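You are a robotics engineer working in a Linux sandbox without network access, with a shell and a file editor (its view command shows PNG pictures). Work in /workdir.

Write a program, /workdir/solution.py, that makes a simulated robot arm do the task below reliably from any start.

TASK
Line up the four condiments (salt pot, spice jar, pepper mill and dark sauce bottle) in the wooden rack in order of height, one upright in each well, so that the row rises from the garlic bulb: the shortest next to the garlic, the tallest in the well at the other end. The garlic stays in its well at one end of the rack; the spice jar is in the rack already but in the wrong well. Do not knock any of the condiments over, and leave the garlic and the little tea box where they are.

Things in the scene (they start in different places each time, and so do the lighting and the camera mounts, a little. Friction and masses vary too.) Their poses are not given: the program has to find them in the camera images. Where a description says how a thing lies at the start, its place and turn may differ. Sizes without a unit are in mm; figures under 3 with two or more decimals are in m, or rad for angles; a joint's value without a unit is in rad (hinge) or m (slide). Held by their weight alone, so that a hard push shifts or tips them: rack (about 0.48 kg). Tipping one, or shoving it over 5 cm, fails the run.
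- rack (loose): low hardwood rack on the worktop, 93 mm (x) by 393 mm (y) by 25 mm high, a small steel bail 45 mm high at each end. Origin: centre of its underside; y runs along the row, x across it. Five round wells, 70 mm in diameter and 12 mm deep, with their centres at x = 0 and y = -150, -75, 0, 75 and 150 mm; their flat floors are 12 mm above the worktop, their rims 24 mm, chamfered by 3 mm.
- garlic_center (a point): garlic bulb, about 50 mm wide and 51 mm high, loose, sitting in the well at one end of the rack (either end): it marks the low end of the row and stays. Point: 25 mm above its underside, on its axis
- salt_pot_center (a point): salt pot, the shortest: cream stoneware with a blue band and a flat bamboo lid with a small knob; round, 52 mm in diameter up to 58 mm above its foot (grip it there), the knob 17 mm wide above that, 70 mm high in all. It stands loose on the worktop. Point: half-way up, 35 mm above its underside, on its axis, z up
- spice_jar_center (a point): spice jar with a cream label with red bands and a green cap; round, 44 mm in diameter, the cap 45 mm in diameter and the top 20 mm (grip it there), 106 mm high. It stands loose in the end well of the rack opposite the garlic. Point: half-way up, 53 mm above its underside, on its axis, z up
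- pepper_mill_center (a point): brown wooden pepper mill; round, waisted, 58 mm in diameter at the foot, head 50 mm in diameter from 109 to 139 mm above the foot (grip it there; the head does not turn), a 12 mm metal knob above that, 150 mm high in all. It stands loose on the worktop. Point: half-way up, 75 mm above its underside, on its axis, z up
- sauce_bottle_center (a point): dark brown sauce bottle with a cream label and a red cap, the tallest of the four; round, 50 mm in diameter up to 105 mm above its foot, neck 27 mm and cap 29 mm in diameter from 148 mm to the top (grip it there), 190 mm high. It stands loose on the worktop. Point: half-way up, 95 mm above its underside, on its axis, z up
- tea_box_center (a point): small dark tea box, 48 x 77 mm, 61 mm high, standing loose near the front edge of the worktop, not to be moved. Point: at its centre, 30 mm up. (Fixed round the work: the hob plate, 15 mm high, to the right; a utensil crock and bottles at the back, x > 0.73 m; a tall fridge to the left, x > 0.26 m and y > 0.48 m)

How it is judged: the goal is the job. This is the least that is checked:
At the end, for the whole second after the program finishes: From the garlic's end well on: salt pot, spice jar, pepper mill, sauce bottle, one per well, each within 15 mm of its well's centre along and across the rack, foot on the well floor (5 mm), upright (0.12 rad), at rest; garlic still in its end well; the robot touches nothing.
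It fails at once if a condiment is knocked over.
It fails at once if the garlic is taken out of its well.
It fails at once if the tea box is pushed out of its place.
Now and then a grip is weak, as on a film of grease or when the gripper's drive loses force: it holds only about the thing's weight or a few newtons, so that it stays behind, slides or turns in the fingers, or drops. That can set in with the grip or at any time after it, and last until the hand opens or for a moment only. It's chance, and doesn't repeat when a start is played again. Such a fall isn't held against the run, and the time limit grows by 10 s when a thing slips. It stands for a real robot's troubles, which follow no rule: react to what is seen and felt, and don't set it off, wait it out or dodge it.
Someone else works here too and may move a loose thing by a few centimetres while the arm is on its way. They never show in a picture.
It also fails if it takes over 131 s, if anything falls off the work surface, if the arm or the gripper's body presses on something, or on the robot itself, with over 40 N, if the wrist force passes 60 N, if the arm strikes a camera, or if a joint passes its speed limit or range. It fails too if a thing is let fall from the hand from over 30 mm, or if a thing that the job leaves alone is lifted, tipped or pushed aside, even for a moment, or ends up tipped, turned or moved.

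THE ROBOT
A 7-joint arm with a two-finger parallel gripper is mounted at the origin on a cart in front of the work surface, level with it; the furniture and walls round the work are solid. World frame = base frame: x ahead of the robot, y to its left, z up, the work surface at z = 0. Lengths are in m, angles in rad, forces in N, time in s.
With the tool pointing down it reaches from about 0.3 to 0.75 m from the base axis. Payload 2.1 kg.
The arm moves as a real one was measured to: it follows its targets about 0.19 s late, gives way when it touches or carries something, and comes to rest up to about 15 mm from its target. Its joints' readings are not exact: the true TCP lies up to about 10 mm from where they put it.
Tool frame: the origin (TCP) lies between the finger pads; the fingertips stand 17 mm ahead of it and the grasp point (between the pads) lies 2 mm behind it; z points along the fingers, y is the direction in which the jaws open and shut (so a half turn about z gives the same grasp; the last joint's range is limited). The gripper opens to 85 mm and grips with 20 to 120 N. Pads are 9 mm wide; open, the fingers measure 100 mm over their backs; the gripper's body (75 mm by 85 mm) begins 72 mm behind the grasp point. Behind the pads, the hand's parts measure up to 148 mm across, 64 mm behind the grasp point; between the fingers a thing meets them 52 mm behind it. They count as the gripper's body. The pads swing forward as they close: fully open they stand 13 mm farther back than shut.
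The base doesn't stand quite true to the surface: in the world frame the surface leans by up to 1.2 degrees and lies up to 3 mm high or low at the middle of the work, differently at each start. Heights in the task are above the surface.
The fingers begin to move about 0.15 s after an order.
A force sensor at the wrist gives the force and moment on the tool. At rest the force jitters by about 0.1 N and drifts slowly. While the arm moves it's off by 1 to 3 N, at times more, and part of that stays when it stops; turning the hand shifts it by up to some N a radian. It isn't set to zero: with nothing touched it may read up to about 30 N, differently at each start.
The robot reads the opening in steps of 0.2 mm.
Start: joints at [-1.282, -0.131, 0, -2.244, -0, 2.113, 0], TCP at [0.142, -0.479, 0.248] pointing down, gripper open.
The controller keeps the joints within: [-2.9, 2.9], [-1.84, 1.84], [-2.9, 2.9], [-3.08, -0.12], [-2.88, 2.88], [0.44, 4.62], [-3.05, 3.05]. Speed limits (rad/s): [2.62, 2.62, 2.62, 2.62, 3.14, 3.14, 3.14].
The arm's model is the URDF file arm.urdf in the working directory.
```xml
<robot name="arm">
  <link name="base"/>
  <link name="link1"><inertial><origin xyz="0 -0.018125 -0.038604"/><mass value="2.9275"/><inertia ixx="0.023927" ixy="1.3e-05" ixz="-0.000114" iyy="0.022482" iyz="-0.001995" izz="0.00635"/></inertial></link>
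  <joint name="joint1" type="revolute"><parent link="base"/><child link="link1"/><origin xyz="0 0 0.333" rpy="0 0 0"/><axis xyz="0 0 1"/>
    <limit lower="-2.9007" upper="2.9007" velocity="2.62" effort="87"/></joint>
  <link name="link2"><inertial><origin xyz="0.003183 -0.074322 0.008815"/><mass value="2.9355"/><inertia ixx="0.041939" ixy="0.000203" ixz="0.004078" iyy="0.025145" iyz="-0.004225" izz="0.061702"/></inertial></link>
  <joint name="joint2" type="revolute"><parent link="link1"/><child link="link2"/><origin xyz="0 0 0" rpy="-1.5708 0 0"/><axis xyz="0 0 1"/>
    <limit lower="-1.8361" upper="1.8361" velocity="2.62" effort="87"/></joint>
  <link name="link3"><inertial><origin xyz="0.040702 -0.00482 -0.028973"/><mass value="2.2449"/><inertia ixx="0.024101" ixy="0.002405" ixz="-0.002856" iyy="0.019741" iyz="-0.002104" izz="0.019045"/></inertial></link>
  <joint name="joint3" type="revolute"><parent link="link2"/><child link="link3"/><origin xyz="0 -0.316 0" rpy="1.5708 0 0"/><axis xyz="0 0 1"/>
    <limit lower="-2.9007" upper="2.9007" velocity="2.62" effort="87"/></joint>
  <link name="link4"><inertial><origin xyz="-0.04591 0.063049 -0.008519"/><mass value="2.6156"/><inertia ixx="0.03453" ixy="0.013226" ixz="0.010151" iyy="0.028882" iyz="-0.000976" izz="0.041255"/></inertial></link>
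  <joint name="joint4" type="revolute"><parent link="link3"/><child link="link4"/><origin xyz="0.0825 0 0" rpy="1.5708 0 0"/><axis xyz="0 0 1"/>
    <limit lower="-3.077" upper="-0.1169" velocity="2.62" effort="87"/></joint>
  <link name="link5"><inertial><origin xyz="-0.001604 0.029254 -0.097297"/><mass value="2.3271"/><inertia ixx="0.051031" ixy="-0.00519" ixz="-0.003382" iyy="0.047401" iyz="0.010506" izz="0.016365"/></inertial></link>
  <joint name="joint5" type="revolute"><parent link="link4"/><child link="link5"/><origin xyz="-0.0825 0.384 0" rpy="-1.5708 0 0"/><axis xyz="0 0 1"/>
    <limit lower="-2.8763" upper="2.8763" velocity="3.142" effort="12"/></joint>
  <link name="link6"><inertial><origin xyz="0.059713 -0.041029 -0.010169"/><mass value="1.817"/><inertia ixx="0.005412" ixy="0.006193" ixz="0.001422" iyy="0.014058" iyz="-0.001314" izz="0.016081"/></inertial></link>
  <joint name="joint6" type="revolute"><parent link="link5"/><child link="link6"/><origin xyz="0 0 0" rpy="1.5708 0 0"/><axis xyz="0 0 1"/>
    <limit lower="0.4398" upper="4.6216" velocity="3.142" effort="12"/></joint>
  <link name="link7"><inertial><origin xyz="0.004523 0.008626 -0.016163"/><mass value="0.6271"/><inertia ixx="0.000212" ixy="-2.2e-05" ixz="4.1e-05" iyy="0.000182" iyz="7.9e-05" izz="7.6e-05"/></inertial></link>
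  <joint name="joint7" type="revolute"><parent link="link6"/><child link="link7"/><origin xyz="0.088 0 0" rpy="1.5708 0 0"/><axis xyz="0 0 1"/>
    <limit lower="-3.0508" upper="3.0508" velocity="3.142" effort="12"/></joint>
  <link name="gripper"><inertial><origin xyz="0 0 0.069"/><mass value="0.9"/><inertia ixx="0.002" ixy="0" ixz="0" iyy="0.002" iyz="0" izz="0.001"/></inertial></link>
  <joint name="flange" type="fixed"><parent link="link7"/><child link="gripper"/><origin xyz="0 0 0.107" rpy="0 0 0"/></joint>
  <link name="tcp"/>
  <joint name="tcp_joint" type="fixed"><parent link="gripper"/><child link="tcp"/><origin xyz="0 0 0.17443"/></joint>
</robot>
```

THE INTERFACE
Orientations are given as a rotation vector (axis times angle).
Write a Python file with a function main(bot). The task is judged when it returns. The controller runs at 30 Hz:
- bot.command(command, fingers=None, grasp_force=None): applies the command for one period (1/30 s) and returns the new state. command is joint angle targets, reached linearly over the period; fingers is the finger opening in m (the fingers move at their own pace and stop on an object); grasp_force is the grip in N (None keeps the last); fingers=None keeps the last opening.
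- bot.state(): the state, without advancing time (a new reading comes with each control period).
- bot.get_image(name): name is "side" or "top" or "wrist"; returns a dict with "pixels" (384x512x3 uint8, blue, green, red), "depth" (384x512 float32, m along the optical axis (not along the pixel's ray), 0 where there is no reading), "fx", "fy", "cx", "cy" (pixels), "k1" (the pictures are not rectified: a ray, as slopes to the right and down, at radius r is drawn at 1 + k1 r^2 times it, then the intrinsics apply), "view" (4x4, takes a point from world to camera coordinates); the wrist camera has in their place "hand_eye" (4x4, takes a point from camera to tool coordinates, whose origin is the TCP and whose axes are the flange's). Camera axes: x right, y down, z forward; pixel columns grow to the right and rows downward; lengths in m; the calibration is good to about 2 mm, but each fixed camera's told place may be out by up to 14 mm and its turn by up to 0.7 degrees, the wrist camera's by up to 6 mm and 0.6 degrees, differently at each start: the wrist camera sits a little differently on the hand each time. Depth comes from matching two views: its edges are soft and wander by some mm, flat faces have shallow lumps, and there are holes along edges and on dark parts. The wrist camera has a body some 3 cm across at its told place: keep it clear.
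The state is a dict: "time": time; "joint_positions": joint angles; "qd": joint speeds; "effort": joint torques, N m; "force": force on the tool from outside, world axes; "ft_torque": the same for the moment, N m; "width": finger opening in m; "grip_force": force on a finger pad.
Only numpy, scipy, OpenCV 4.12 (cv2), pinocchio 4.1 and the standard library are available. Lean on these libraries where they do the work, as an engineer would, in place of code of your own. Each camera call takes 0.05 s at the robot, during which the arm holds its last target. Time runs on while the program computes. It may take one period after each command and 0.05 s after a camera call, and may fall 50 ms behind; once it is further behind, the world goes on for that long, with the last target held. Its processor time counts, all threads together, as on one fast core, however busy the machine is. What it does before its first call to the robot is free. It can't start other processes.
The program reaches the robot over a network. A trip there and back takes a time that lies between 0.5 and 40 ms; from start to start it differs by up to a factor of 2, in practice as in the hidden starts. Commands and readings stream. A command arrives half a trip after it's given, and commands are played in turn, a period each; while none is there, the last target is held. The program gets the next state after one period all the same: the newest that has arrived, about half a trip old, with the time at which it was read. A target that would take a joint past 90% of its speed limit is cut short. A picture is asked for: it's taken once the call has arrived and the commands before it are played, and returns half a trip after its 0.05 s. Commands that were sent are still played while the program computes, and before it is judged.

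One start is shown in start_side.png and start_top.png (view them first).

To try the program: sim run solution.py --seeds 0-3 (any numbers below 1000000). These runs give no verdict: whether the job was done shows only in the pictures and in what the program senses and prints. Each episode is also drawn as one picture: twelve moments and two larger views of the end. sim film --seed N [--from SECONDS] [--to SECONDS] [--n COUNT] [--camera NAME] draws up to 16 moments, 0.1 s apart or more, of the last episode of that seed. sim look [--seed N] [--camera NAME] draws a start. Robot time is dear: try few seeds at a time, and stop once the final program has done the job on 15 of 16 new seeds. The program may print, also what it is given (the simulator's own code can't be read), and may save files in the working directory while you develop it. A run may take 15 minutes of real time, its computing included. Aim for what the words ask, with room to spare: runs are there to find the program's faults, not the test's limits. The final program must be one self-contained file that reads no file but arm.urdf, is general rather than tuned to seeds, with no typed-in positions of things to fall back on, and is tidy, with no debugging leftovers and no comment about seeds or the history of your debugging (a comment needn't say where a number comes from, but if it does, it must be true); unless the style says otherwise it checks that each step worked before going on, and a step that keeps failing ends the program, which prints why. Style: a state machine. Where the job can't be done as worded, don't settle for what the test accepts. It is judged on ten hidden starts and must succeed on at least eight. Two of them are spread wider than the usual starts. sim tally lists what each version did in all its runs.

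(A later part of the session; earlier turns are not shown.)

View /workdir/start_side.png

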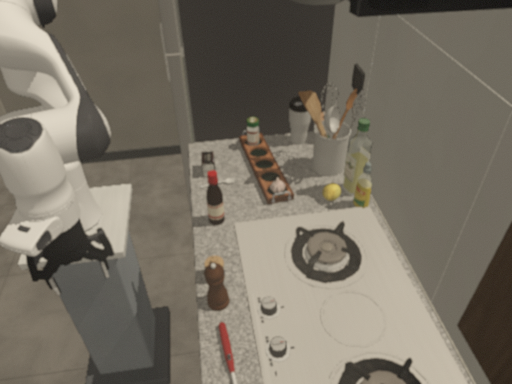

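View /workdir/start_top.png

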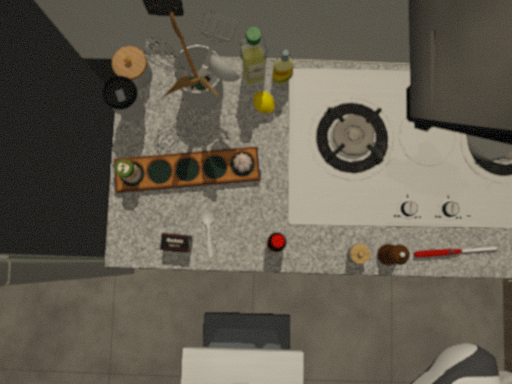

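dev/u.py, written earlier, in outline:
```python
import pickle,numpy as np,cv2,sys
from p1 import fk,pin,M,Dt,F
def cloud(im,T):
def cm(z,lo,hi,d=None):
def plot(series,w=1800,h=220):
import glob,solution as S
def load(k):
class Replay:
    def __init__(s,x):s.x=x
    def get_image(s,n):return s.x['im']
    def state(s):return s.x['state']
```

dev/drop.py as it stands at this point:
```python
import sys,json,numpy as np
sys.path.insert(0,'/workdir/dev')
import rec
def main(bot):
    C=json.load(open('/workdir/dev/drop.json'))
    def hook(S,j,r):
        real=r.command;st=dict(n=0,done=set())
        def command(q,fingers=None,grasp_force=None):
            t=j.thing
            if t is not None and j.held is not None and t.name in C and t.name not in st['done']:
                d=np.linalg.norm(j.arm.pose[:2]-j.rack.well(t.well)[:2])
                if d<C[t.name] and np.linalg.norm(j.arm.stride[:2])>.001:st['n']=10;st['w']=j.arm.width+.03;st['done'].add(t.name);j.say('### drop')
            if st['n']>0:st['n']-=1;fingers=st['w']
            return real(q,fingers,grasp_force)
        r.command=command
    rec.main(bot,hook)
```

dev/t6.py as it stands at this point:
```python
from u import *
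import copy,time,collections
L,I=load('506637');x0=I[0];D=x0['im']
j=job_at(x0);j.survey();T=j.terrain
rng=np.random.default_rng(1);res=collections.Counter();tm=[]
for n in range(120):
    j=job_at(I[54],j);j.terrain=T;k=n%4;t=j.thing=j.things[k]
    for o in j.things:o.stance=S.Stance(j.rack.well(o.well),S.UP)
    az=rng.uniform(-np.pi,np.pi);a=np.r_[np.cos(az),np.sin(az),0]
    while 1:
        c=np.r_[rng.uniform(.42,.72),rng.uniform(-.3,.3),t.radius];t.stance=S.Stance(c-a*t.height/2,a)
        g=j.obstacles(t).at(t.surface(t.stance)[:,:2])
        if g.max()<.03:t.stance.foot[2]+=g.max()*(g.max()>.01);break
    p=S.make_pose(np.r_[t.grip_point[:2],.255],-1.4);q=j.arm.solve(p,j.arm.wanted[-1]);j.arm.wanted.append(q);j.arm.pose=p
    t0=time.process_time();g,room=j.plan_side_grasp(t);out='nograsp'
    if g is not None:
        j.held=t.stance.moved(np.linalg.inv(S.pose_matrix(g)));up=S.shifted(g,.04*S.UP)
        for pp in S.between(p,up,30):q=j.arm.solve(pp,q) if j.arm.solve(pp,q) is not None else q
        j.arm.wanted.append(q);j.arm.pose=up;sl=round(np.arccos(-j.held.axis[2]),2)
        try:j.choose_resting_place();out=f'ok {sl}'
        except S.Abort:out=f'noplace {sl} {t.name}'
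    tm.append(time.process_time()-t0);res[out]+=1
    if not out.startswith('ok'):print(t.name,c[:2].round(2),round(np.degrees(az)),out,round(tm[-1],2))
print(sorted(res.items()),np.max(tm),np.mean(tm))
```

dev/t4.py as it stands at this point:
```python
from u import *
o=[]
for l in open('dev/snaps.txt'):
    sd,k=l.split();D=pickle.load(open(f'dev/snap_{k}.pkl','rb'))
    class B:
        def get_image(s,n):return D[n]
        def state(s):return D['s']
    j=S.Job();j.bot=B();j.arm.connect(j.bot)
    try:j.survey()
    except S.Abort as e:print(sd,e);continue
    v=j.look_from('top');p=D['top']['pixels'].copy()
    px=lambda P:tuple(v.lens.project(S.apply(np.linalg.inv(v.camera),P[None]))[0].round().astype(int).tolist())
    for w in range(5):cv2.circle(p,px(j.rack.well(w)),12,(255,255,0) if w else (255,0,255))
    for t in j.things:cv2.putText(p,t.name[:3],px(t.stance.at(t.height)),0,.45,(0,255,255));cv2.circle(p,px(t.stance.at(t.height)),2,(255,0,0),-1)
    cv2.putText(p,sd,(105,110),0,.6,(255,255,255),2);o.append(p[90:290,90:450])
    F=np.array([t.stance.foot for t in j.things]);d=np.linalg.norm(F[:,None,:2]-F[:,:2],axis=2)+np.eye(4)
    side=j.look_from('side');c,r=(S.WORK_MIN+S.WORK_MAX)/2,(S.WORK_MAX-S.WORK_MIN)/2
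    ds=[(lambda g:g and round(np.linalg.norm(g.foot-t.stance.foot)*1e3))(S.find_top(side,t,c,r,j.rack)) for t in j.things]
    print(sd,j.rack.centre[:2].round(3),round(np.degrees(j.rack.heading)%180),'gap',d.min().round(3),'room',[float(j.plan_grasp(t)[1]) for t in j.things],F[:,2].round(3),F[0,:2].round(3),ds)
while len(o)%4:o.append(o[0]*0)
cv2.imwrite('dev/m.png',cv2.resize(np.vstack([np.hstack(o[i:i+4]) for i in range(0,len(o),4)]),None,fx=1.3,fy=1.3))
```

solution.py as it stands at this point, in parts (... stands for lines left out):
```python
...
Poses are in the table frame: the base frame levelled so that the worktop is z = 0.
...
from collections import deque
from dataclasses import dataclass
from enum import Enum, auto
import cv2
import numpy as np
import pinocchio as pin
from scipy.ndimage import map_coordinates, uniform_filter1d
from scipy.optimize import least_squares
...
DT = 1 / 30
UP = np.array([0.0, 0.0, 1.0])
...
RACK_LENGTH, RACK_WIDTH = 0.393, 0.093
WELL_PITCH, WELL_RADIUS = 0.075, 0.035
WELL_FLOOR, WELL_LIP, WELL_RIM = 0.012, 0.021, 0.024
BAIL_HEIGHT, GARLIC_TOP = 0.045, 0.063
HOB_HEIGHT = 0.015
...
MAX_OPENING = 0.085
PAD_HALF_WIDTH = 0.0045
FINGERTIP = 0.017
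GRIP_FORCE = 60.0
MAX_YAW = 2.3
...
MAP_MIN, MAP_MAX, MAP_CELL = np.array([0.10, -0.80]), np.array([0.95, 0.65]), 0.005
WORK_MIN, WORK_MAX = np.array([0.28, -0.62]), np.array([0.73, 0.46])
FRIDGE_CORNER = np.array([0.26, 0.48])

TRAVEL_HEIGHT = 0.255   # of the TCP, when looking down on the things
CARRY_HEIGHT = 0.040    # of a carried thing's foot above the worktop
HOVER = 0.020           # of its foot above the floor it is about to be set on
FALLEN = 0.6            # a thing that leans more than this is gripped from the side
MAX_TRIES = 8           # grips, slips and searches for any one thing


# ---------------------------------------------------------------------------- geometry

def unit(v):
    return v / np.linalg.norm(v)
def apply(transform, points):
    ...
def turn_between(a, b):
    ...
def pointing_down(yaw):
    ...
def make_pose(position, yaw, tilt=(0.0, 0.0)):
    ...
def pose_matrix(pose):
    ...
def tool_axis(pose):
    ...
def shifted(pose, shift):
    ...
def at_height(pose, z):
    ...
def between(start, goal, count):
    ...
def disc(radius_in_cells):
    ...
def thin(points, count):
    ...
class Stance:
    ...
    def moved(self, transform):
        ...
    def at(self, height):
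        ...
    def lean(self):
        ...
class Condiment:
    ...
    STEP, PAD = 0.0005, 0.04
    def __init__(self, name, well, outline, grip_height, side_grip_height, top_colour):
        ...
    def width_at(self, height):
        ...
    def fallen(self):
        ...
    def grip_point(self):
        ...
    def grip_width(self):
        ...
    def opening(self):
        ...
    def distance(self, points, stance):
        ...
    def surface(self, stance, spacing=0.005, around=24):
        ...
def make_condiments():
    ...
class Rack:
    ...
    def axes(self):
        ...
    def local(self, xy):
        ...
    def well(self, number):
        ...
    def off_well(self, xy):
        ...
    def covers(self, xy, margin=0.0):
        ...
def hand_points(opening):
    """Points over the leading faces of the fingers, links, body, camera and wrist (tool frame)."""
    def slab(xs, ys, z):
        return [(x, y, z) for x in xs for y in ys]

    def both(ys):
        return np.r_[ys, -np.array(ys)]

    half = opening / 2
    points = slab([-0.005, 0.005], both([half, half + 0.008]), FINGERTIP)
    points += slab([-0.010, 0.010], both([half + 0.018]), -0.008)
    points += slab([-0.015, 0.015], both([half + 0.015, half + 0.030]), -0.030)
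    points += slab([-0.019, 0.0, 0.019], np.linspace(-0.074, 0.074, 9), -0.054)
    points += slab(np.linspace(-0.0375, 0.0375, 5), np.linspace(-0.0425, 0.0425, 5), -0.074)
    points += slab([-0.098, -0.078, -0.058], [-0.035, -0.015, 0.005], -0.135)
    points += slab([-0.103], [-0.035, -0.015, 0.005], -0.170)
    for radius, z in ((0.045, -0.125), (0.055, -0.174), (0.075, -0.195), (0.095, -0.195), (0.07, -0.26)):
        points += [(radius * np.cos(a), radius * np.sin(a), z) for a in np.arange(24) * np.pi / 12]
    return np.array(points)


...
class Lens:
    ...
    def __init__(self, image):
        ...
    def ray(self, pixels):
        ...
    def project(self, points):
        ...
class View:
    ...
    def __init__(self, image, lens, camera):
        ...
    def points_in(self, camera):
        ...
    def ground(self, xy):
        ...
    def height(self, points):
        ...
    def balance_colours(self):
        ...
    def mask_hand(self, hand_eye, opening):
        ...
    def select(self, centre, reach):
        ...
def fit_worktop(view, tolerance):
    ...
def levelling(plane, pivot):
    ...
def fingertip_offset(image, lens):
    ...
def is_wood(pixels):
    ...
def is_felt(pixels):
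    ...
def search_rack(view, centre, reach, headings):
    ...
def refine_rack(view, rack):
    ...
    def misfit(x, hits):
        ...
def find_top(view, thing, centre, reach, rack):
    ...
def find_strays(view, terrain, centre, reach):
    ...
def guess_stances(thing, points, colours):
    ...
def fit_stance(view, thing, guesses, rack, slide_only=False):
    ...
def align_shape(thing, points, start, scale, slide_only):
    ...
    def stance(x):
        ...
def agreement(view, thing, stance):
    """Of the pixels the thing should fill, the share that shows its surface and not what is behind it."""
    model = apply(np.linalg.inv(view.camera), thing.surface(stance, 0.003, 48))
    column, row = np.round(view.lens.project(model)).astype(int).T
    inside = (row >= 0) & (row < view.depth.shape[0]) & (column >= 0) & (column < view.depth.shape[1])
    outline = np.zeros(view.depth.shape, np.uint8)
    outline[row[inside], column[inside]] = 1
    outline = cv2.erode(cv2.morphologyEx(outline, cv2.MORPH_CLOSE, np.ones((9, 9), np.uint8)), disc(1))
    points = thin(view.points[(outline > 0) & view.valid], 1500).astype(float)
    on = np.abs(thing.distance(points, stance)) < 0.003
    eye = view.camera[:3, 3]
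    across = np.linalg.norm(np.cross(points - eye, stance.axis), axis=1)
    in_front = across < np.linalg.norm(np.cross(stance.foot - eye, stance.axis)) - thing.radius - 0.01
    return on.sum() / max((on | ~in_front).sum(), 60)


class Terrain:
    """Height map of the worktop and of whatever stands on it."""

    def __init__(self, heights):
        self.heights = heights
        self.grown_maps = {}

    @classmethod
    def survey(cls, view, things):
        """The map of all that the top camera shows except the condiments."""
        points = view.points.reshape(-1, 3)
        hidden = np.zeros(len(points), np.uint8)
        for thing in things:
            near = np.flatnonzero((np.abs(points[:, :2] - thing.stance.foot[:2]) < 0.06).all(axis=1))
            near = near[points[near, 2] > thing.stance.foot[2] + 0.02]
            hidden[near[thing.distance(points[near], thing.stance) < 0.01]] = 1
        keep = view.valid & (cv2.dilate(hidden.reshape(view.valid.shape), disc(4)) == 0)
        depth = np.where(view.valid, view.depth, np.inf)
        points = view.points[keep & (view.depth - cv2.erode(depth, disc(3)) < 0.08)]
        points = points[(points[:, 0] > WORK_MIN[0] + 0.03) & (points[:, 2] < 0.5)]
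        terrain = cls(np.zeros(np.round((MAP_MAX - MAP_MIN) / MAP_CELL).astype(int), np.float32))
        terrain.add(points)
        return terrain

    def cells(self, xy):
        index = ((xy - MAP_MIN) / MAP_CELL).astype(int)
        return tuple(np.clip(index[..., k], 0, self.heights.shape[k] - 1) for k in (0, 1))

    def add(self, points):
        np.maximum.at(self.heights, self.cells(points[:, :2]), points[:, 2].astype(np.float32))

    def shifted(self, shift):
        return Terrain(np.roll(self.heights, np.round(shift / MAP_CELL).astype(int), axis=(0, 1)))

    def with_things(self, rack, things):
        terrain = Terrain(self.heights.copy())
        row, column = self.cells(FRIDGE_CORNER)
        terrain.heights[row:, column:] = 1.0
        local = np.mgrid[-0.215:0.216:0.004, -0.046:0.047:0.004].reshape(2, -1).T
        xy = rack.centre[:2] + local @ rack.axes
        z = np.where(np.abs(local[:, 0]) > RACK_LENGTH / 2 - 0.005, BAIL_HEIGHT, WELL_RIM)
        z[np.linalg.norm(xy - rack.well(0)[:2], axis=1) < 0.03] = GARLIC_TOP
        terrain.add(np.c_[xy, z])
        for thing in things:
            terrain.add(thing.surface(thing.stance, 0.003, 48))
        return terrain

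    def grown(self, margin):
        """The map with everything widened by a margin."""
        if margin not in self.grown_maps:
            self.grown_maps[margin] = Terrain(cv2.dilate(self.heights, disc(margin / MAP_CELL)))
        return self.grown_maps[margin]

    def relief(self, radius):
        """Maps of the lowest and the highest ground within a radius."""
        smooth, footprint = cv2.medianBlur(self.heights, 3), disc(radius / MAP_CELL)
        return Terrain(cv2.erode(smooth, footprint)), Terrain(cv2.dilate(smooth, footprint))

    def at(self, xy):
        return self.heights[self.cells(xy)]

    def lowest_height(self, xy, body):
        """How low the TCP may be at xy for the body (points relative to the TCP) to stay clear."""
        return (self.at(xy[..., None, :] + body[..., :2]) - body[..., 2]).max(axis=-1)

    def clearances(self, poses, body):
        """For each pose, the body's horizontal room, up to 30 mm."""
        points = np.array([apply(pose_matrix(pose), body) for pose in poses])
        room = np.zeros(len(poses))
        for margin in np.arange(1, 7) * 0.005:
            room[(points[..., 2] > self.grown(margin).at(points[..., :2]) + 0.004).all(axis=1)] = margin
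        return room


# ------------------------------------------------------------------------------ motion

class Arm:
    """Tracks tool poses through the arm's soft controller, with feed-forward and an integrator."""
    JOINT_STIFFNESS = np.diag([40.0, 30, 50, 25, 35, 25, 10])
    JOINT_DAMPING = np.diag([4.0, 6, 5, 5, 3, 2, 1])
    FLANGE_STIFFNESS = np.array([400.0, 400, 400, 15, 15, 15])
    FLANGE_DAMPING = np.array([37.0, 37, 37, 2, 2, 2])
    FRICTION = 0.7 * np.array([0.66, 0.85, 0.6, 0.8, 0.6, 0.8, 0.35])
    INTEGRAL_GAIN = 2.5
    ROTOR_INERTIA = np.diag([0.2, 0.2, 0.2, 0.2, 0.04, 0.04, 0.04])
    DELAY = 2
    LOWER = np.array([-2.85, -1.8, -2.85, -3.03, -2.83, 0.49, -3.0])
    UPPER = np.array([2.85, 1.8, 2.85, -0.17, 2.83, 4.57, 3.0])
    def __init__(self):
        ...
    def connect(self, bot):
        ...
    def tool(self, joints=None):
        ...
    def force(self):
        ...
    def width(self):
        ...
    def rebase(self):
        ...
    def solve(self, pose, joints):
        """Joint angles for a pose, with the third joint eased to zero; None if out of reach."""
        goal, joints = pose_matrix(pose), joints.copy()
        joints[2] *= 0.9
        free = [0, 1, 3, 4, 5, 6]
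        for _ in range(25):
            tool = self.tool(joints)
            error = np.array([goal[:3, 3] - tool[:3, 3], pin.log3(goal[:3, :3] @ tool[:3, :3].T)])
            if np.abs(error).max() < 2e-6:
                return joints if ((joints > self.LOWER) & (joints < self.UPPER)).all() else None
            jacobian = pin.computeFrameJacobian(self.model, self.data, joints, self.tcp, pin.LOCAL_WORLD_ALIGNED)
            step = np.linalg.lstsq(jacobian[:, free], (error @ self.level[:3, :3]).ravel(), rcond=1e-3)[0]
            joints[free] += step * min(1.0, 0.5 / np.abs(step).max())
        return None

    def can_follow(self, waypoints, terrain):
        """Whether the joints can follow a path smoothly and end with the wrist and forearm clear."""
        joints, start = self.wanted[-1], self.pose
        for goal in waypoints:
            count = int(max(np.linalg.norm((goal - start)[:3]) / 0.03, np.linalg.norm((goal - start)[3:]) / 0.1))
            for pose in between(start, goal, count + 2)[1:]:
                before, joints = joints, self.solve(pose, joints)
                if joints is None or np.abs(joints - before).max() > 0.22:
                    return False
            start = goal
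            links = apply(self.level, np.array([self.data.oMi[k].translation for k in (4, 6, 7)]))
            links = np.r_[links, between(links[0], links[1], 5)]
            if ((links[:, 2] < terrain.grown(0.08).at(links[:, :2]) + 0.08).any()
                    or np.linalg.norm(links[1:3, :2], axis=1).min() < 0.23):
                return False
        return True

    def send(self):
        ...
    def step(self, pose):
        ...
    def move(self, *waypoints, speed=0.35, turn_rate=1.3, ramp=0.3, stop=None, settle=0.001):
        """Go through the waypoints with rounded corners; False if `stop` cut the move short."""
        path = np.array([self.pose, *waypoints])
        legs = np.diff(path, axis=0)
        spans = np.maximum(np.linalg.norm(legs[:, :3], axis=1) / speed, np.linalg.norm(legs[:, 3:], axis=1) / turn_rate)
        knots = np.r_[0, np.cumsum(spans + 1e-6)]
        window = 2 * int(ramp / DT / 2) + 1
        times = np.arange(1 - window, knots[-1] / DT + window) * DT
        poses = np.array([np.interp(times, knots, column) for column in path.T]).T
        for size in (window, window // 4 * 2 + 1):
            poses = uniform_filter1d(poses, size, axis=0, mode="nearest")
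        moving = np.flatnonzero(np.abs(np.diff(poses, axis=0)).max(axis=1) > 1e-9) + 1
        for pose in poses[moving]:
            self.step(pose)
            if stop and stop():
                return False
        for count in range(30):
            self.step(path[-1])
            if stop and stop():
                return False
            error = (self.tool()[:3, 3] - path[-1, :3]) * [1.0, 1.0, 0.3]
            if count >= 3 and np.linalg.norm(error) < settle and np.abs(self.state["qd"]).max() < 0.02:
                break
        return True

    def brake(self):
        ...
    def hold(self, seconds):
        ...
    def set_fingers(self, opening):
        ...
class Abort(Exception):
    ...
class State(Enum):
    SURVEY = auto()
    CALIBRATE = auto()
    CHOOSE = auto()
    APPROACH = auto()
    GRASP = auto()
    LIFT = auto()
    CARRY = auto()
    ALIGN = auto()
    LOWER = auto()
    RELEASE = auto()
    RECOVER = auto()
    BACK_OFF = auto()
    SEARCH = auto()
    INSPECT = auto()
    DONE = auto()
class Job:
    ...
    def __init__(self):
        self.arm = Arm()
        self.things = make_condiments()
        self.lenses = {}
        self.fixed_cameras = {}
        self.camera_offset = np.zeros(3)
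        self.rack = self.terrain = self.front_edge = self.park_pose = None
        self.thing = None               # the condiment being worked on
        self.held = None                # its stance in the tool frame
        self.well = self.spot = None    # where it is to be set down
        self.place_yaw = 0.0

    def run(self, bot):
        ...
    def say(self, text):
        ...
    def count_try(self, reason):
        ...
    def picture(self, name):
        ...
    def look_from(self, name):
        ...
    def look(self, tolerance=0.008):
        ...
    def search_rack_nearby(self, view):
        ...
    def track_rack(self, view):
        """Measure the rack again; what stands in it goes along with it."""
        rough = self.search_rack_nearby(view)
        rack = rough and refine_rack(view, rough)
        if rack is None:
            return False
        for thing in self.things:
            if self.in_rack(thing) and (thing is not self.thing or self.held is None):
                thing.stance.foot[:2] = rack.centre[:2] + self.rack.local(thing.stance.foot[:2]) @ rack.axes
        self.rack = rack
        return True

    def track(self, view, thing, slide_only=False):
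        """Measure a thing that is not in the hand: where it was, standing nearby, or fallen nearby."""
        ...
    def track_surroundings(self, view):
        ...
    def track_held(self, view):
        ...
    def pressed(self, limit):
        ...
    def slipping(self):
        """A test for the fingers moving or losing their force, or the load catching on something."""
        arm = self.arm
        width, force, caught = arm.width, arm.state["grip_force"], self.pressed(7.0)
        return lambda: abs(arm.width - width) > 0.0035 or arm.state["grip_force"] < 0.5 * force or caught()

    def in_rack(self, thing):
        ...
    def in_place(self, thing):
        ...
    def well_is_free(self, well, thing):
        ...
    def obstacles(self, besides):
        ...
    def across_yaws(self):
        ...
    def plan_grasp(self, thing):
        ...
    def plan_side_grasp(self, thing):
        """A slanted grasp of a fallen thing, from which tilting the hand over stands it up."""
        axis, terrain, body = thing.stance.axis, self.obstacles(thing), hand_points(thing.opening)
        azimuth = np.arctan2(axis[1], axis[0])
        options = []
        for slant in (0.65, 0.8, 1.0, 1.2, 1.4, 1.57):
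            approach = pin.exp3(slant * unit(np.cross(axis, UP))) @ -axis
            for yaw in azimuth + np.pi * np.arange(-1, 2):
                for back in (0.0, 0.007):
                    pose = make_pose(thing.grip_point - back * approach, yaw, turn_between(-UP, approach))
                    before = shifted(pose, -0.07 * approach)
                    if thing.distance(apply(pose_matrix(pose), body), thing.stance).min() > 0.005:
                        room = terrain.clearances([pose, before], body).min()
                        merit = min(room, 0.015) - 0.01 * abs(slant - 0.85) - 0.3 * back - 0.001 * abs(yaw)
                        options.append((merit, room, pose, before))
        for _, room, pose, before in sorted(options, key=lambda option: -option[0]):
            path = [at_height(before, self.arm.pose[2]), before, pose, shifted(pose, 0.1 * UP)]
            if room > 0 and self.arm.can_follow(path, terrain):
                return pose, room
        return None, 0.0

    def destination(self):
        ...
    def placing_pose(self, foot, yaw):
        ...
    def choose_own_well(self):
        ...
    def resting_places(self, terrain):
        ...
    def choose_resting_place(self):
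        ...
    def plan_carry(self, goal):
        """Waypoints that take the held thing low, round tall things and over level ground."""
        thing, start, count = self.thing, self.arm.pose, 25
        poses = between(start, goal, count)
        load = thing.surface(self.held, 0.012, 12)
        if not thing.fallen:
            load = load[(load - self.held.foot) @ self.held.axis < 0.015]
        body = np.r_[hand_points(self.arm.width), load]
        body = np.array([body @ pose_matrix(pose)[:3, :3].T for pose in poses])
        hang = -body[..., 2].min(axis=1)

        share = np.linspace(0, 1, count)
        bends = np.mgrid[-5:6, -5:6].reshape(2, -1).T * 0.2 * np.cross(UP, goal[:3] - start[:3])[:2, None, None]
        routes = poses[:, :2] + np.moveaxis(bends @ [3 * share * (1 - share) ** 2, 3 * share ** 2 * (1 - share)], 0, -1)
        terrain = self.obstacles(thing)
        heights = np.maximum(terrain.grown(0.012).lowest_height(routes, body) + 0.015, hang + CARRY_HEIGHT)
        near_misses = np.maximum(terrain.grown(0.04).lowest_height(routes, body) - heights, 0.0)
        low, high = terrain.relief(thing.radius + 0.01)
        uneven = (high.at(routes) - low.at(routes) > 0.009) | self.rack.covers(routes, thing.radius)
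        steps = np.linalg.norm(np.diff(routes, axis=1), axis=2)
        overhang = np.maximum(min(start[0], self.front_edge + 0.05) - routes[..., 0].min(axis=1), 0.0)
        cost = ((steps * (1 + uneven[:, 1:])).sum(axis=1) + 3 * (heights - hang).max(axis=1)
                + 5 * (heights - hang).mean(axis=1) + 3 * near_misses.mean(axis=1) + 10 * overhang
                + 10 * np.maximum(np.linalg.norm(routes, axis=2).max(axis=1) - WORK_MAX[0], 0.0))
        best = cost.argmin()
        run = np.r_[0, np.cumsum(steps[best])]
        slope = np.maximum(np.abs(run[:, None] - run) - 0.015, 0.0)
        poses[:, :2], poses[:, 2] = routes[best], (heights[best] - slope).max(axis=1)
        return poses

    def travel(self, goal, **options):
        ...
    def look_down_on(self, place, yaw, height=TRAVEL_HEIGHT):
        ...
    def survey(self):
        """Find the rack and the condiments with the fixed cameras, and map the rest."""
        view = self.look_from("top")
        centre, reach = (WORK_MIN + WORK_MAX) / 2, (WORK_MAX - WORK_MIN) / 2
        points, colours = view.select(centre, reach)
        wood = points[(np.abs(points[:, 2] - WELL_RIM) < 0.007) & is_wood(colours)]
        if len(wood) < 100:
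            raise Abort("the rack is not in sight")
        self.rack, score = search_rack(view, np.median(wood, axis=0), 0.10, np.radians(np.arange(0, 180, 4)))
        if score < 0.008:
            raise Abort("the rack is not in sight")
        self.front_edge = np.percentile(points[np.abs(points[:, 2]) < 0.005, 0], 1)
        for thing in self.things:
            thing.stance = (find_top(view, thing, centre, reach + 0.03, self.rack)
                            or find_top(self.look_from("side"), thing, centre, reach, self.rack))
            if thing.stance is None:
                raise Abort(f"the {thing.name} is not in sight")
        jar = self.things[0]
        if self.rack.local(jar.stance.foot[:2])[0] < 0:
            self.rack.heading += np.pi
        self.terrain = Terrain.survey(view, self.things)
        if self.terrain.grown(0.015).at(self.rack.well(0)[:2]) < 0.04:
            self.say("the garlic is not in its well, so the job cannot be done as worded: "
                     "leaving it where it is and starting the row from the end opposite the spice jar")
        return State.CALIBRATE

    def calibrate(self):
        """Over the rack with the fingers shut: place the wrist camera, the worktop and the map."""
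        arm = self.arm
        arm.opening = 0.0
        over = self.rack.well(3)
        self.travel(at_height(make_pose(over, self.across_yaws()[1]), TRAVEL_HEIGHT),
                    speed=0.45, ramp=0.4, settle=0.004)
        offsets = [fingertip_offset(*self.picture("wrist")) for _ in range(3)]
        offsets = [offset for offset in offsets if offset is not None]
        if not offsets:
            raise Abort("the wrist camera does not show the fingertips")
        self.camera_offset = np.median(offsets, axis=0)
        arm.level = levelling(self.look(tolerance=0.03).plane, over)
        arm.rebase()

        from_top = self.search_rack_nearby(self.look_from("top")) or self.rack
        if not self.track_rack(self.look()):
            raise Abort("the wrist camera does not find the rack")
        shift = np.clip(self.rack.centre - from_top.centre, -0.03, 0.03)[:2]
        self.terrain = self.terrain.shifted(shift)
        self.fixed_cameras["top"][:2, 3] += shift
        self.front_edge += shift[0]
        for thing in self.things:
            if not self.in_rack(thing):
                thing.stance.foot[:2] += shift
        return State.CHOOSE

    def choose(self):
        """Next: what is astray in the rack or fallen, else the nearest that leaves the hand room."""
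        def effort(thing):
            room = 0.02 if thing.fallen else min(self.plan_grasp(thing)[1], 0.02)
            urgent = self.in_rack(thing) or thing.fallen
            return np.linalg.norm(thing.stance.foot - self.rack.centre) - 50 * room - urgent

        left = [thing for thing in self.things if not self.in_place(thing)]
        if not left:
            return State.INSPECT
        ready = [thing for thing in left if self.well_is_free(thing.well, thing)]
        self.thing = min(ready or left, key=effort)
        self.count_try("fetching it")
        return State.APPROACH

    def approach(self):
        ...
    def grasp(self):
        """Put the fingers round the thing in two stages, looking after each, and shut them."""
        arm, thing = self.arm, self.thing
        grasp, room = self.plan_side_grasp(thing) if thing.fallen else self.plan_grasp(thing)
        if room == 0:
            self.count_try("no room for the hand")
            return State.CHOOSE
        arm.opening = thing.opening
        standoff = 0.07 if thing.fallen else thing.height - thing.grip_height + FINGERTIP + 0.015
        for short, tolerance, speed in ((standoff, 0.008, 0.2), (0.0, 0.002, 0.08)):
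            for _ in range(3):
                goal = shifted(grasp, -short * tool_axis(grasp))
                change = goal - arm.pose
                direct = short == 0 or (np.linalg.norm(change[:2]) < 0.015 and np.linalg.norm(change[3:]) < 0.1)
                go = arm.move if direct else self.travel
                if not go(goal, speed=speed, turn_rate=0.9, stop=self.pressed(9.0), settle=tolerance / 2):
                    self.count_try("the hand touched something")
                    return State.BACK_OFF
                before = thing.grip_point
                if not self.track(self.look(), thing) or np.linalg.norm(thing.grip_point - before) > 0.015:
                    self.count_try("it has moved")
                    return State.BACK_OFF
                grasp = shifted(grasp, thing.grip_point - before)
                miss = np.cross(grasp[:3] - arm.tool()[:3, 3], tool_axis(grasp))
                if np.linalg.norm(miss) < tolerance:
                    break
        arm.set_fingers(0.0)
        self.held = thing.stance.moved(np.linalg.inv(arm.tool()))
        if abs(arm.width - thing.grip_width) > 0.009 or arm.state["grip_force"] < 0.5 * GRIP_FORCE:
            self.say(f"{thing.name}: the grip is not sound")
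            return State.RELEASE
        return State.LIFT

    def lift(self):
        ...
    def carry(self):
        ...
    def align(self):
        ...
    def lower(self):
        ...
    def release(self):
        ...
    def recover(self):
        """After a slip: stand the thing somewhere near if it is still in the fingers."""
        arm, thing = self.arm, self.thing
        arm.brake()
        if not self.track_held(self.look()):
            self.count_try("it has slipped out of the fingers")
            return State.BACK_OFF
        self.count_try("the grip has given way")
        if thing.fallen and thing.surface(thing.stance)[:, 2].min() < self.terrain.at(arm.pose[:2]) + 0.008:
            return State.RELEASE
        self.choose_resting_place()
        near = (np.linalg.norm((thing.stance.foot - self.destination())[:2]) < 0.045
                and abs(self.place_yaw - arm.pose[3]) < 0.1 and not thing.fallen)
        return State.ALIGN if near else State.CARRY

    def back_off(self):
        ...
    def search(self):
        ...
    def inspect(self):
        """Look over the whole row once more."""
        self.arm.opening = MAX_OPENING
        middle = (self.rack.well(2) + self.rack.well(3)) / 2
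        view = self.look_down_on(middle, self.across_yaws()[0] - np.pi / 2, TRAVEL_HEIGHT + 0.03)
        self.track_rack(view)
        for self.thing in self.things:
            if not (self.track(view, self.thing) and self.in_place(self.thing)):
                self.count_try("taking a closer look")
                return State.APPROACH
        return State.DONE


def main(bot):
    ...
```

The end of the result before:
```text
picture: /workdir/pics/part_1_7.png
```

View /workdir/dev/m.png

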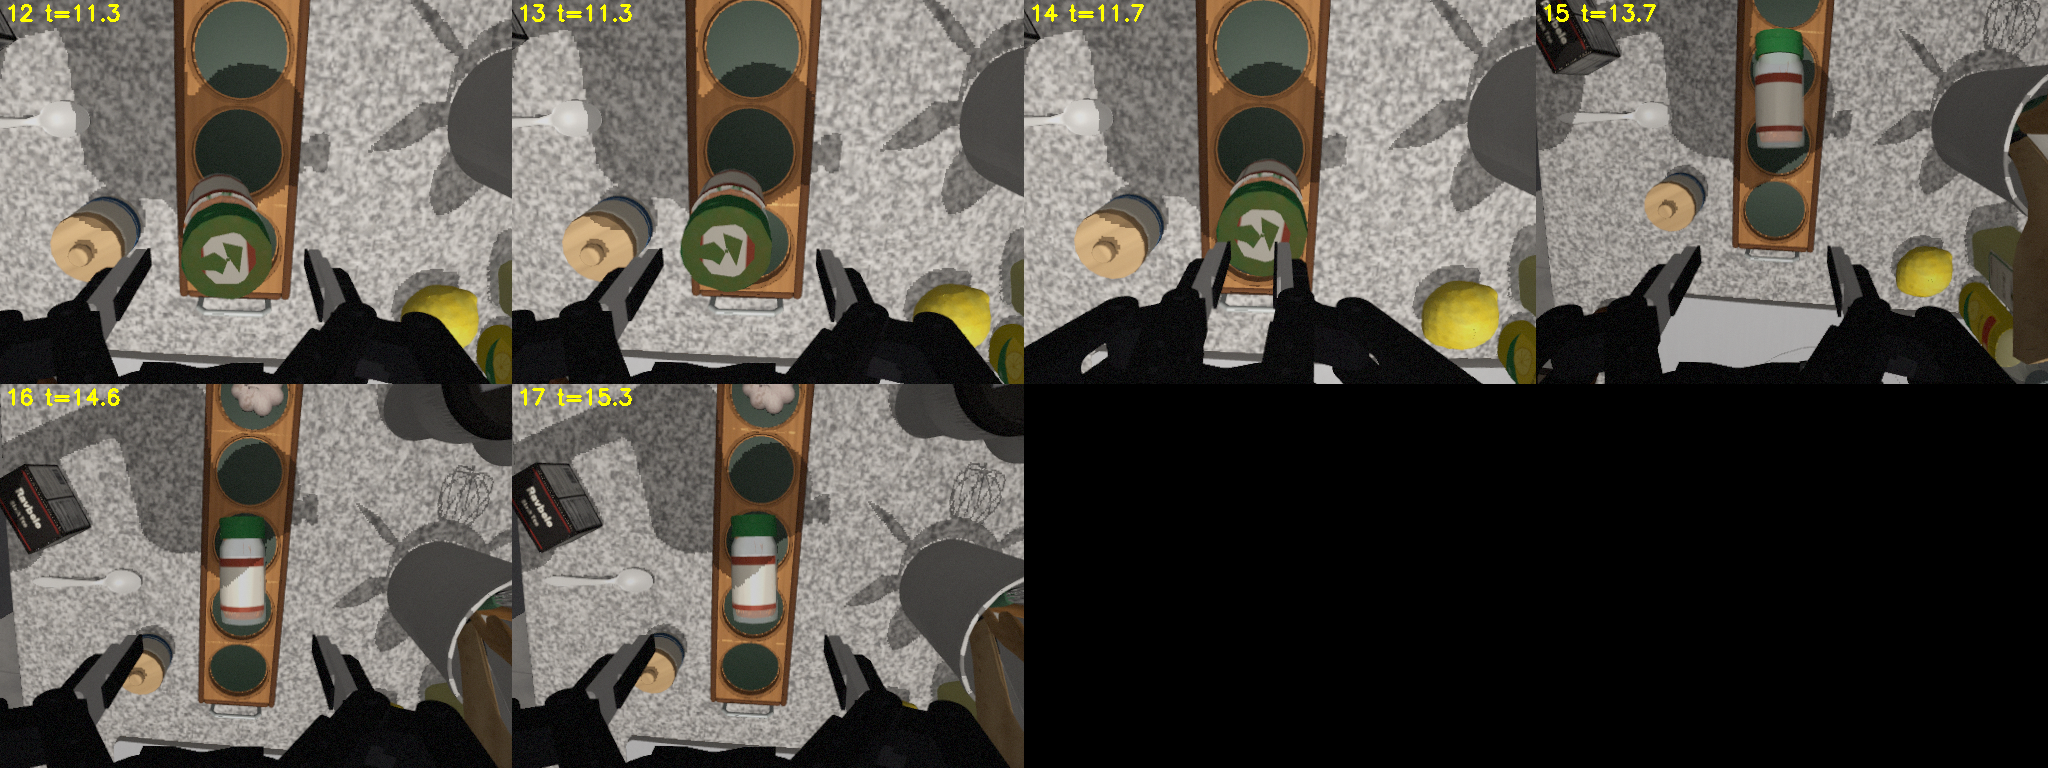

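```bash
cd /workdir; python - <<'E'
exec(open('dev/ed.py').read())
B('        """Joint angles for a pose','        for _ in range(25):','''        """Joint angles for a pose, or None. The third joint only helps out when the tool is tilted."""
        goal, joints = pose_matrix(pose), joints.copy()
        tilted = np.linalg.norm(pose[4:]) > 0.15
        share = np.array([1.0, 1.0, 1.0 if tilted else 0.0, 1.0, 1.0, 1.0, 1.0])
        if not tilted:
            joints[2] -= np.clip(0.1 * joints[2], -0.015, 0.015)
''')
R("""            step = np.linalg.lstsq(jacobian[:, free], (error @ self.level[:3, :3]).ravel(), rcond=1e-3)[0]
            joints[free] += step""","""            step = share * np.linalg.lstsq(jacobian * share, (error @ self.level[:3, :3]).ravel(), rcond=1e-3)[0]
            joints += step""")
R("for back in (0.0, 0.007):","for back in (0.0, 0.006, 0.011):")
R("both([half, half + 0.008]), FINGERTIP)","both([half, half + 0.008]), FINGERTIP - 0.003)")
W()
E
sed -i 's/if g.max()<.03:t.stance.foot\[2\]+=g.max()\*(g.max()>.01);break/if g.max()<.034:t.stance.foot[2]+=min(g.max(),.022)*(g.max()>.01);break/' dev/t6.py; python dev/t6.py
cat > dev/t7.py <<'E'
from u import *
for k,i in (('367911',-1),('949227',-3)):
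    L,I=load(k);j=job_at(I[0]);j.survey();T=j.terrain
    j=job_at(I[i]);j.terrain=T;j.front_edge=.38;j.arm.pose[3]=-1.4;j.arm.rebase();print(j.thing.stance,j.arm.pose,j.plan_side_grasp(j.thing))
E
python dev/t7.py
```

```text
spice jar [ 0.7  -0.11] 4 noplace 1.57 spice jar 0.1
sauce bottle [ 0.67 -0.13] -177 nograsp 0.02
salt pot [0.67 0.23] -171 nograsp 0.02
salt pot [ 0.5  -0.05] -178 noplace 1.4 salt pot 0.11
salt pot [0.5  0.16] -154 noplace 1.4 salt pot 0.09
spice jar [0.7  0.11] 170 nograsp 0.02
salt pot [0.51 0.16] 103 noplace 1.4 salt pot 0.09
spice jar [0.71 0.08] -40 nograsp 0.02
pepper mill [0.72 0.15] -108 nograsp 0.02
salt pot [0.53 0.  ] -50 noplace 1.4 salt pot 0.1
salt pot [0.47 0.01] 163 noplace 1.4 salt pot 0.15
salt pot [0.56 0.23] -31 noplace 1.57 salt pot 0.09
pepper mill [0.44 0.26] -58 nograsp 0.02
salt pot [ 0.59 -0.  ] 18 nograsp 0.02
salt pot [0.55 0.08] -21 noplace 1.57 salt pot 0.1
spice jar [0.53 0.03] -43 noplace 1.57 spice jar 0.1
sauce bottle [0.46 0.28] -26 nograsp 0.02
pepper mill [ 0.56 -0.07] 69 nograsp 0.02
pepper mill [0.43 0.11] 177 nograsp 0.13
salt pot [0.54 0.12] -22 noplace 1.57 salt pot 0.1
spice jar [0.46 0.13] -131 nograsp 0.06
sauce bottle [ 0.68 -0.17] 20 nograsp 0.02
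salt pot [ 0.42 -0.2 ] 153 noplace 1.2 salt pot 0.21
pepper mill [0.7  0.22] 100 nograsp 0.02
salt pot [ 0.54 -0.01] -65 noplace 1.57 salt pot 0.1
spice jar [0.55 0.02] -10 noplace 1.57 spice jar 0.09
spice jar [ 0.57 -0.16] 77 noplace 1.4 spice jar 0.09
salt pot [0.64 0.2 ] -47 nograsp 0.02
[('nograsp', 14), ('noplace 1.2 salt pot', 1), ('noplace 1.4 salt pot', 5), ('noplace 1.4 spice jar', 1), ('noplace 1.57 salt pot', 4), ('noplace 1.57 spice jar', 3), ('ok 0.65', 1), ('ok 0.8', 42), ('ok 1.0', 20), ('ok 1.2', 17), ('ok 1.4', 10), ('ok 1.57', 2)] 0.20977139099999942 0.057555152641666704
Stance(foot=array([0.645 , 0.0866, 0.055 ]), axis=array([-0.0891,  0.9785, -0.1858])) [ 0.6402  0.1544  0.2546 -1.4941  0.0009  0.0003] (array([ 0.6384,  0.1589,  0.0517, -1.48  , -0.5554, -0.0506]), np.float64(0.03))
Stance(foot=array([0.5689, 0.0558, 0.0242]), axis=array([-0.9495, -0.3129,  0.0239])) [ 0.5334  0.0445  0.2549 -1.2657 -0.0022  0.002 ] (array([ 0.5328,  0.0439,  0.0307,  0.3183,  0.1086, -0.3295]), np.float64(0.015))
```

```bash
cd /workdir; python - <<'E'
exec(open('dev/ed.py').read())
R("""((0.045, -0.125), (0.055, -0.174), (0.075, -0.195), (0.095, -0.195), (0.07, -0.26)):
        points += [(radius * np.cos(a), radius * np.sin(a), z) for a in np.arange(24) * np.pi / 12]
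""","""((0.045, -0.125), (0.05, -0.174), (0.06, -0.22), (0.06, -0.28)):
        points += [(radius * np.cos(a), radius * np.sin(a), z) for a in np.arange(20) * np.pi / 10]
    for z in (-0.187, -0.23):
        points += [((out + side) / np.sqrt(2), (out - side) / np.sqrt(2), z)
                   for out in (0.06, 0.076, 0.092) for side in (-0.03, -0.015, 0.0, 0.015, 0.03)]
""")
R("    def can_follow(",'''    def within_reach(self, pose):
        """The pose, drawn in towards the base if it would stretch the elbow straight."""
        wrist = pose[:3] - self.TOOL_LENGTH * tool_axis(pose)
        limit = self.WRIST_OFFSET + np.sqrt(max(self.REACH ** 2 - (wrist[2] - self.SHOULDER_HEIGHT) ** 2, 0.0))
        radius = np.linalg.norm(wrist[:2])
        return shifted(pose, np.r_[wrist[:2], 0.0] * min(limit / radius - 1, 0.0))

    def can_follow(''')
R("    LOWER = np.array([-2.85","    SHOULDER_HEIGHT, REACH, WRIST_OFFSET, TOOL_LENGTH = 0.333, 0.707, 0.088, 0.281\n    LOWER = np.array([-2.85")
R("path = np.array([self.pose, *waypoints])","path = np.array([self.pose, *map(self.within_reach, waypoints)])")
R("""        spans = np.maximum(np.linalg.norm(legs[:, :3], axis=1) / speed, np.linalg.norm(legs[:, 3:], axis=1) / turn_rate)
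""","""        spans = np.maximum(np.linalg.norm(legs[:, :3], axis=1) / speed,
                           np.linalg.norm(legs[:, 3:], axis=1) / turn_rate)
""")
R("""        arm = self.arm
        width, force, caught = arm.width, arm.state["grip_force"], self.pressed(7.0)
""","""        arm, (width, force), caught = self.arm, self.grip, self.pressed(7.0)
""")
R("        self.well = self.spot = None    #","        self.grip = None                # finger opening and force when it was gripped or last slipped\n        self.well = self.spot = None    #")
R("""        self.held = thing.stance.moved(np.linalg.inv(arm.tool()))
""","""        self.held = thing.stance.moved(np.linalg.inv(arm.tool()))
        self.grip = arm.width, arm.state["grip_force"]
""")
R("""        self.count_try("the grip has given way")
""","""        self.count_try("the grip has given way")
        self.grip = arm.width, arm.state["grip_force"]
""")
R("- 50 * room - urgent","- 100 * room - urgent")
R("        if not self.track_rack(self.look()):\n","        if not any(self.track_rack(self.look()) for _ in range(3)):\n")
R("""        for self.thing in self.things:
            if not (self.track(view, self.thing) and self.in_place(self.thing)):
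                self.count_try("taking a closer look")
                return State.APPROACH
        return State.DONE
""","""        for thing in self.things:
            if thing not in self.rechecked and not (self.track(view, thing) and self.in_place(thing)):
                self.rechecked.add(thing)
                self.thing = thing
                self.count_try("taking a closer look")
                return State.APPROACH
        return State.DONE
""")
R("        self.place_yaw = 0.0\n","        self.place_yaw = 0.0\n        self.rechecked = set()          # things that the final inspection has gone back to\n")
R("            return State.INSPECT\n","            return State.INSPECT if self.arm.state[\"time\"] < TIME_LIMIT - 15 else State.DONE\n")
R("MAX_TRIES = 8           #","TIME_LIMIT = 131.0\nMAX_TRIES = 10          #")
R("""        bends = np.mgrid[-5:6, -5:6].reshape(2, -1).T * 0.2 * np.cross(UP, goal[:3] - start[:3])[:2, None, None]
        routes = poses[:, :2] + np.moveaxis(bends @ [3 * share * (1 - share) ** 2, 3 * share ** 2 * (1 - share)], 0, -1)
""","""        bends = 0.2 * np.mgrid[-5:6, -5:6].reshape(2, -1).T
        bulges = bends @ [3 * share * (1 - share) ** 2, 3 * share ** 2 * (1 - share)]
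        routes = poses[:, :2] + bulges[..., None] * np.cross(UP, goal[:3] - start[:3])[:2]
""")
R("""        poses[:, :2], poses[:, 2] = routes[best], (heights[best] - slope).max(axis=1)
""","""        if (heights - hang)[best].max() > TRAVEL_HEIGHT:
            raise Abort(f"there is no way to carry the {thing.name} to its place")
        poses[:, :2], poses[:, 2] = routes[best], (heights[best] - slope).max(axis=1)
""")
W()
s=open('dev/u.py').read();open('dev/u.py','w').write(s)
E
awk 'length>120{print FILENAME": "FNR}' solution.py
sed -i 's/j.plan_grasp(t)\[1\]/j.plan_grasp(t)[1]/' dev/t4.py; python dev/t4.py | cut -c1-110 | awk '{print}' | grep -c 0.03
echo '{"spice jar":0.135}' > dev/drop.json
sim run dev/drop.py --seeds 12 > dev/out.txt
echo '{"pepper mill":0.2,"salt pot":0.08}' > dev/drop.json
sim run dev/drop.py --seeds 22 >> dev/out.txt; awk '/^seed|peaks/{print;p=0} /###/{p=1} p{print} /in its well/{p=0} /complete/{print}' dev/out.txt | cut -c1-200
```

```text
24
seed 12: ran (89.78 s, 1.89 s of it while the program computed)
  peaks (forces smoothed over 0.04 s; joint_speed as a share of its limit): {'wrist_N': 7.39, 'joint_speed': 0.47}
      10.9 s  ### drop
      11.0 s    .carry->RECOVER foot [640.2   9.7  41.8] lean 0.011 err [  -1.1 -150.2   30.8] w 44.0 f 24 pose [ 0.64  0.04  0.14 -1.51 -0.   -0.  ] held [-0.7  1.1 94.5]
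      11.3 s  spice jar: the grip has given way
      11.3 s    .recover->ALIGN foot [634.4  50.   25.9] lean 0.197 err [  -6.9 -110.    14.9] w 72.7 f 0 pose [ 0.64  0.05  0.14 -1.51 -0.   -0.  ] held [  6.7  10.  117.4]
      11.4 s    .align->RECOVER foot [634.7  51.3  24.6] lean 0.239 err [  -5.9 -108.7   12.8] w 61.7 f 0 pose [ 0.64  0.05  0.14 -1.51 -0.   -0.  ] held [  4.9   9.6 118.7]
      11.7 s  spice jar: it has slipped out of the fingers
      11.7 s    .recover->BACK_OFF foot [634.6  50.6  24.2] lean 0.239 err [  -6.  -109.5   12.4] w 14.2 f 0 pose [ 0.64  0.05  0.14 -1.51 -0.   -0.  ] held [  4.9   9.6 118.7]
      13.3 s    .back_off->APPROACH foot [634.6  50.6  24.2] lean 0.239 err [  -6.  -109.5   12.4] w 0.0 f 0 pose [ 0.64  0.06  0.26 -1.52 -0.   -0.01]
      13.9 s    .approach->GRASP foot [628.2  84.5  55.2] lean 1.776 err [-13.  -73.6  43.7] w 73.5 f 0 pose [ 0.64  0.07  0.26 -1.49  0.    0.  ]
      21.9 s    .grasp->LIFT foot [627.1  91.3  56. ] lean 1.765 err [-14.  -66.8  44.5] w 40.9 f 63 pose [ 0.63  0.16  0.05  1.46 -0.57  0.06] held [-62.7  -1.   37. ]
      23.0 s    .lift->CARRY foot [627.1  91.3  56. ] lean 1.765 err [-14.  -66.8  44.5] w 40.9 f 63 pose [ 0.63  0.16  0.08  1.46 -0.57  0.06] held [-62.7  -1.   37. ]
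      26.0 s    .carry->ALIGN foot [628.5  91.8  83. ] lean 1.764 err [-12.  -72.   69.4] w 40.9 f 63 pose [0.56 0.15 0.12 2.26 0.91 0.76] held [-62.6   0.3  36.9]
      26.1 s    .align->LOWER foot [550.  163.4  46.5] lean 0.018 err [-90.5  -0.4  32.9] w 40.9 f 63 pose [0.56 0.15 0.12 2.26 0.91 0.76] held [-63.1   0.5  36.8]
      28.0 s    .lower->RELEASE foot [550.9 163.3  -3.5] lean 0.003 err [-89.6  -0.5 -17.1] w 40.9 f 63 pose [0.56 0.16 0.07 2.26 0.91 0.76] held [-64.3   0.5  37. ]
      29.7 s    .release->CHOOSE foot [551.7 163.4  -4.6] lean 0.027 err [-81.5   2.3  -8.6] w 64.9 f 0 pose [0.59 0.11 0.09 2.26 0.92 0.76]
      29.7 s  spice jar: fetching it
      29.7 s    .choose->APPROACH foot [551.7 163.4  -4.6] lean 0.027 err [-81.5   2.3  -8.6] w 64.9 f 0 pose [0.59 0.11 0.09 2.26 0.92 0.76]
      32.7 s    .approach->GRASP foot [559.7 166.2   1.5] lean 0.013 err [-83.    6.9 -13.1] w 79.0 f 0 pose [0.55 0.17 0.26 1.61 0.   0.  ]
      35.7 s    .grasp->LIFT foot [557.2 167.2   1.8] lean 0.013 err [-85.5   7.9 -12.8] w 42.8 f 63 pose [0.56 0.17 0.1  1.61 0.   0.  ] held [ 0.3 -0.4 92.6]
      36.7 s    .lift->CARRY foot [557.2 167.2   1.8] lean 0.013 err [-85.5   7.9 -12.8] w 42.8 f 63 pose [0.56 0.17 0.13 1.61 0.   0.  ] held [ 0.3 -0.4 92.6]
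      38.2 s    .carry->ALIGN foot [558.2 166.8  44.6] lean 0.002 err [-82.    5.5  29.8] w 42.8 f 63 pose [ 0.64  0.16  0.14  1.58  0.   -0.  ] held [ 0.3  0.2 91.8]
      38.3 s    .align->LOWER foot [640.7 160.7  45.1] lean 0.004 err [-0.1 -1.1 31.9] w 42.8 f 63 pose [ 0.64  0.16  0.14  1.58  0.   -0.  ] held [ 0.6  0.3 91.9]
      39.7 s    .lower->RELEASE foot [644.2 163.3  13.4] lean 0.008 err [3.3 1.5 0.2] w 42.8 f 64 pose [ 0.64  0.16  0.1   1.58 -0.    0.  ] held [ 0.1  0.5 91.7]
      41.2 s  spice jar: in its well, 4.1 mm off centre
      88.3 s  the row is complete
seed 12 drawn, picture: /workdir/pics/film_42_12.png
seed 22: ran (56.68 s, 1.59 s of it while the program computed)
  peaks (forces smoothed over 0.04 s; joint_speed as a share of its limit): {'wrist_N': 6.74, 'joint_speed': 0.44}
      20.5 s  ### drop
      20.7 s    .carry->RECOVER foot [446.   -6.5  43.4] lean 0.022 err [-155.2 -192.7   32.6] w 47.4 f 21 pose [ 0.49  0.04  0.15 -1.28 -0.01 -0.  ] held [ -3.9   0.9 113. ]
      21.0 s  pepper mill: it has slipped out of the fingers
      21.0 s    .recover->BACK_OFF foot [492.5  51.5  -0. ] lean 0.013 err [-108.7 -134.7  -10.8] w 76.0 f 0 pose [ 0.5   0.05  0.15 -1.28 -0.01 -0.  ] held [ -3.9   0.9 113. ]
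      23.0 s    .back_off->APPROACH foot [492.5  51.5  -0. ] lean 0.013 err [-108.7 -134.7  -10.8] w 67.6 f 0 pose [ 0.5   0.06  0.26 -1.28  0.   -0.  ]
      23.6 s    .approach->GRASP foot [492.5  48.8  -0.2] lean 0.010 err [-109.4 -133.9  -12.6] w 81.9 f 0 pose [ 0.49  0.05  0.26 -1.26  0.    0.  ]
      26.7 s    .grasp->LIFT foot [490.3  52.3  -0.6] lean 0.027 err [-111.6 -130.4  -13. ] w 46.0 f 61 pose [ 0.49  0.05  0.11 -1.26  0.    0.  ] held [ -3.8   1.8 113.6]
      27.8 s    .lift->CARRY foot [490.3  52.3  -0.6] lean 0.027 err [-111.6 -130.4  -13. ] w 46.0 f 61 pose [ 0.49  0.05  0.15 -1.26  0.    0.  ] held [ -3.8   1.8 113.6]
      30.6 s    .carry->ALIGN foot [491.4  51.1  43.7] lean 0.022 err [-109.2 -133.7   31.8] w 46.0 f 61 pose [ 0.6   0.18  0.16 -1.31 -0.02 -0.01] held [ -3.3   0.6 112.8]
      30.6 s    .align->LOWER foot [602.3 185.9  44.6] lean 0.002 err [ 1.2 -1.3 33.1] w 46.0 f 61 pose [ 0.6   0.18  0.16 -1.31 -0.02 -0.01] held [ -3.5   0.5 113. ]
      32.2 s    .lower->RELEASE foot [601.6 187.3  11.2] lean 0.008 err [ 0.5  0.2 -0.4] w 46.0 f 62 pose [ 0.6   0.19  0.12 -1.31 -0.02 -0.01] held [ -4.4   0.8 112.8]
      33.8 s  pepper mill: in its well, 2.4 mm off centre
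      45.5 s  ### drop
      45.7 s    .carry->RECOVER foot [539.8  14.4  39.6] lean 0.002 err [-99.2 -26.5  28.7] w 51.5 f 11 pose [ 0.58  0.02  0.08 -1.35  0.01 -0.01] held [-1.   0.8 39.3]
      46.0 s  salt pot: it has slipped out of the fingers
      46.0 s    .recover->BACK_OFF foot [592.5  19.9  50.4] lean 0.002 err [-46.5 -21.   39.4] w 79.5 f 0 pose [ 0.59  0.02  0.09 -1.34  0.01 -0.01] held [-1.   0.8 39.3]
      48.4 s    .back_off->APPROACH foot [592.5  19.9  50.4] lean 0.002 err [-46.5 -21.   39.4] w 49.3 f 0 pose [ 0.59  0.02  0.26 -1.35  0.01 -0.01]
      49.1 s    .approach->GRASP foot [556.4   9.5  23.8] lean 1.541 err [-84.6 -28.7  13.2] w 85.1 f 0 pose [ 0.59  0.02  0.26 -1.26  0.    0.  ]
      54.1 s    .grasp->LIFT foot [555.3  13.3  23.7] lean 1.545 err [-85.8 -25.   13.1] w 48.3 f 63 pose [ 0.52  0.    0.03  0.29  0.04 -0.13] held [35.3 -1.3 10.9]
    stopped there is nowhere to stand the salt pot
    log 962755
seed 22 drawn, picture: /workdir/pics/film_43_22.png
```

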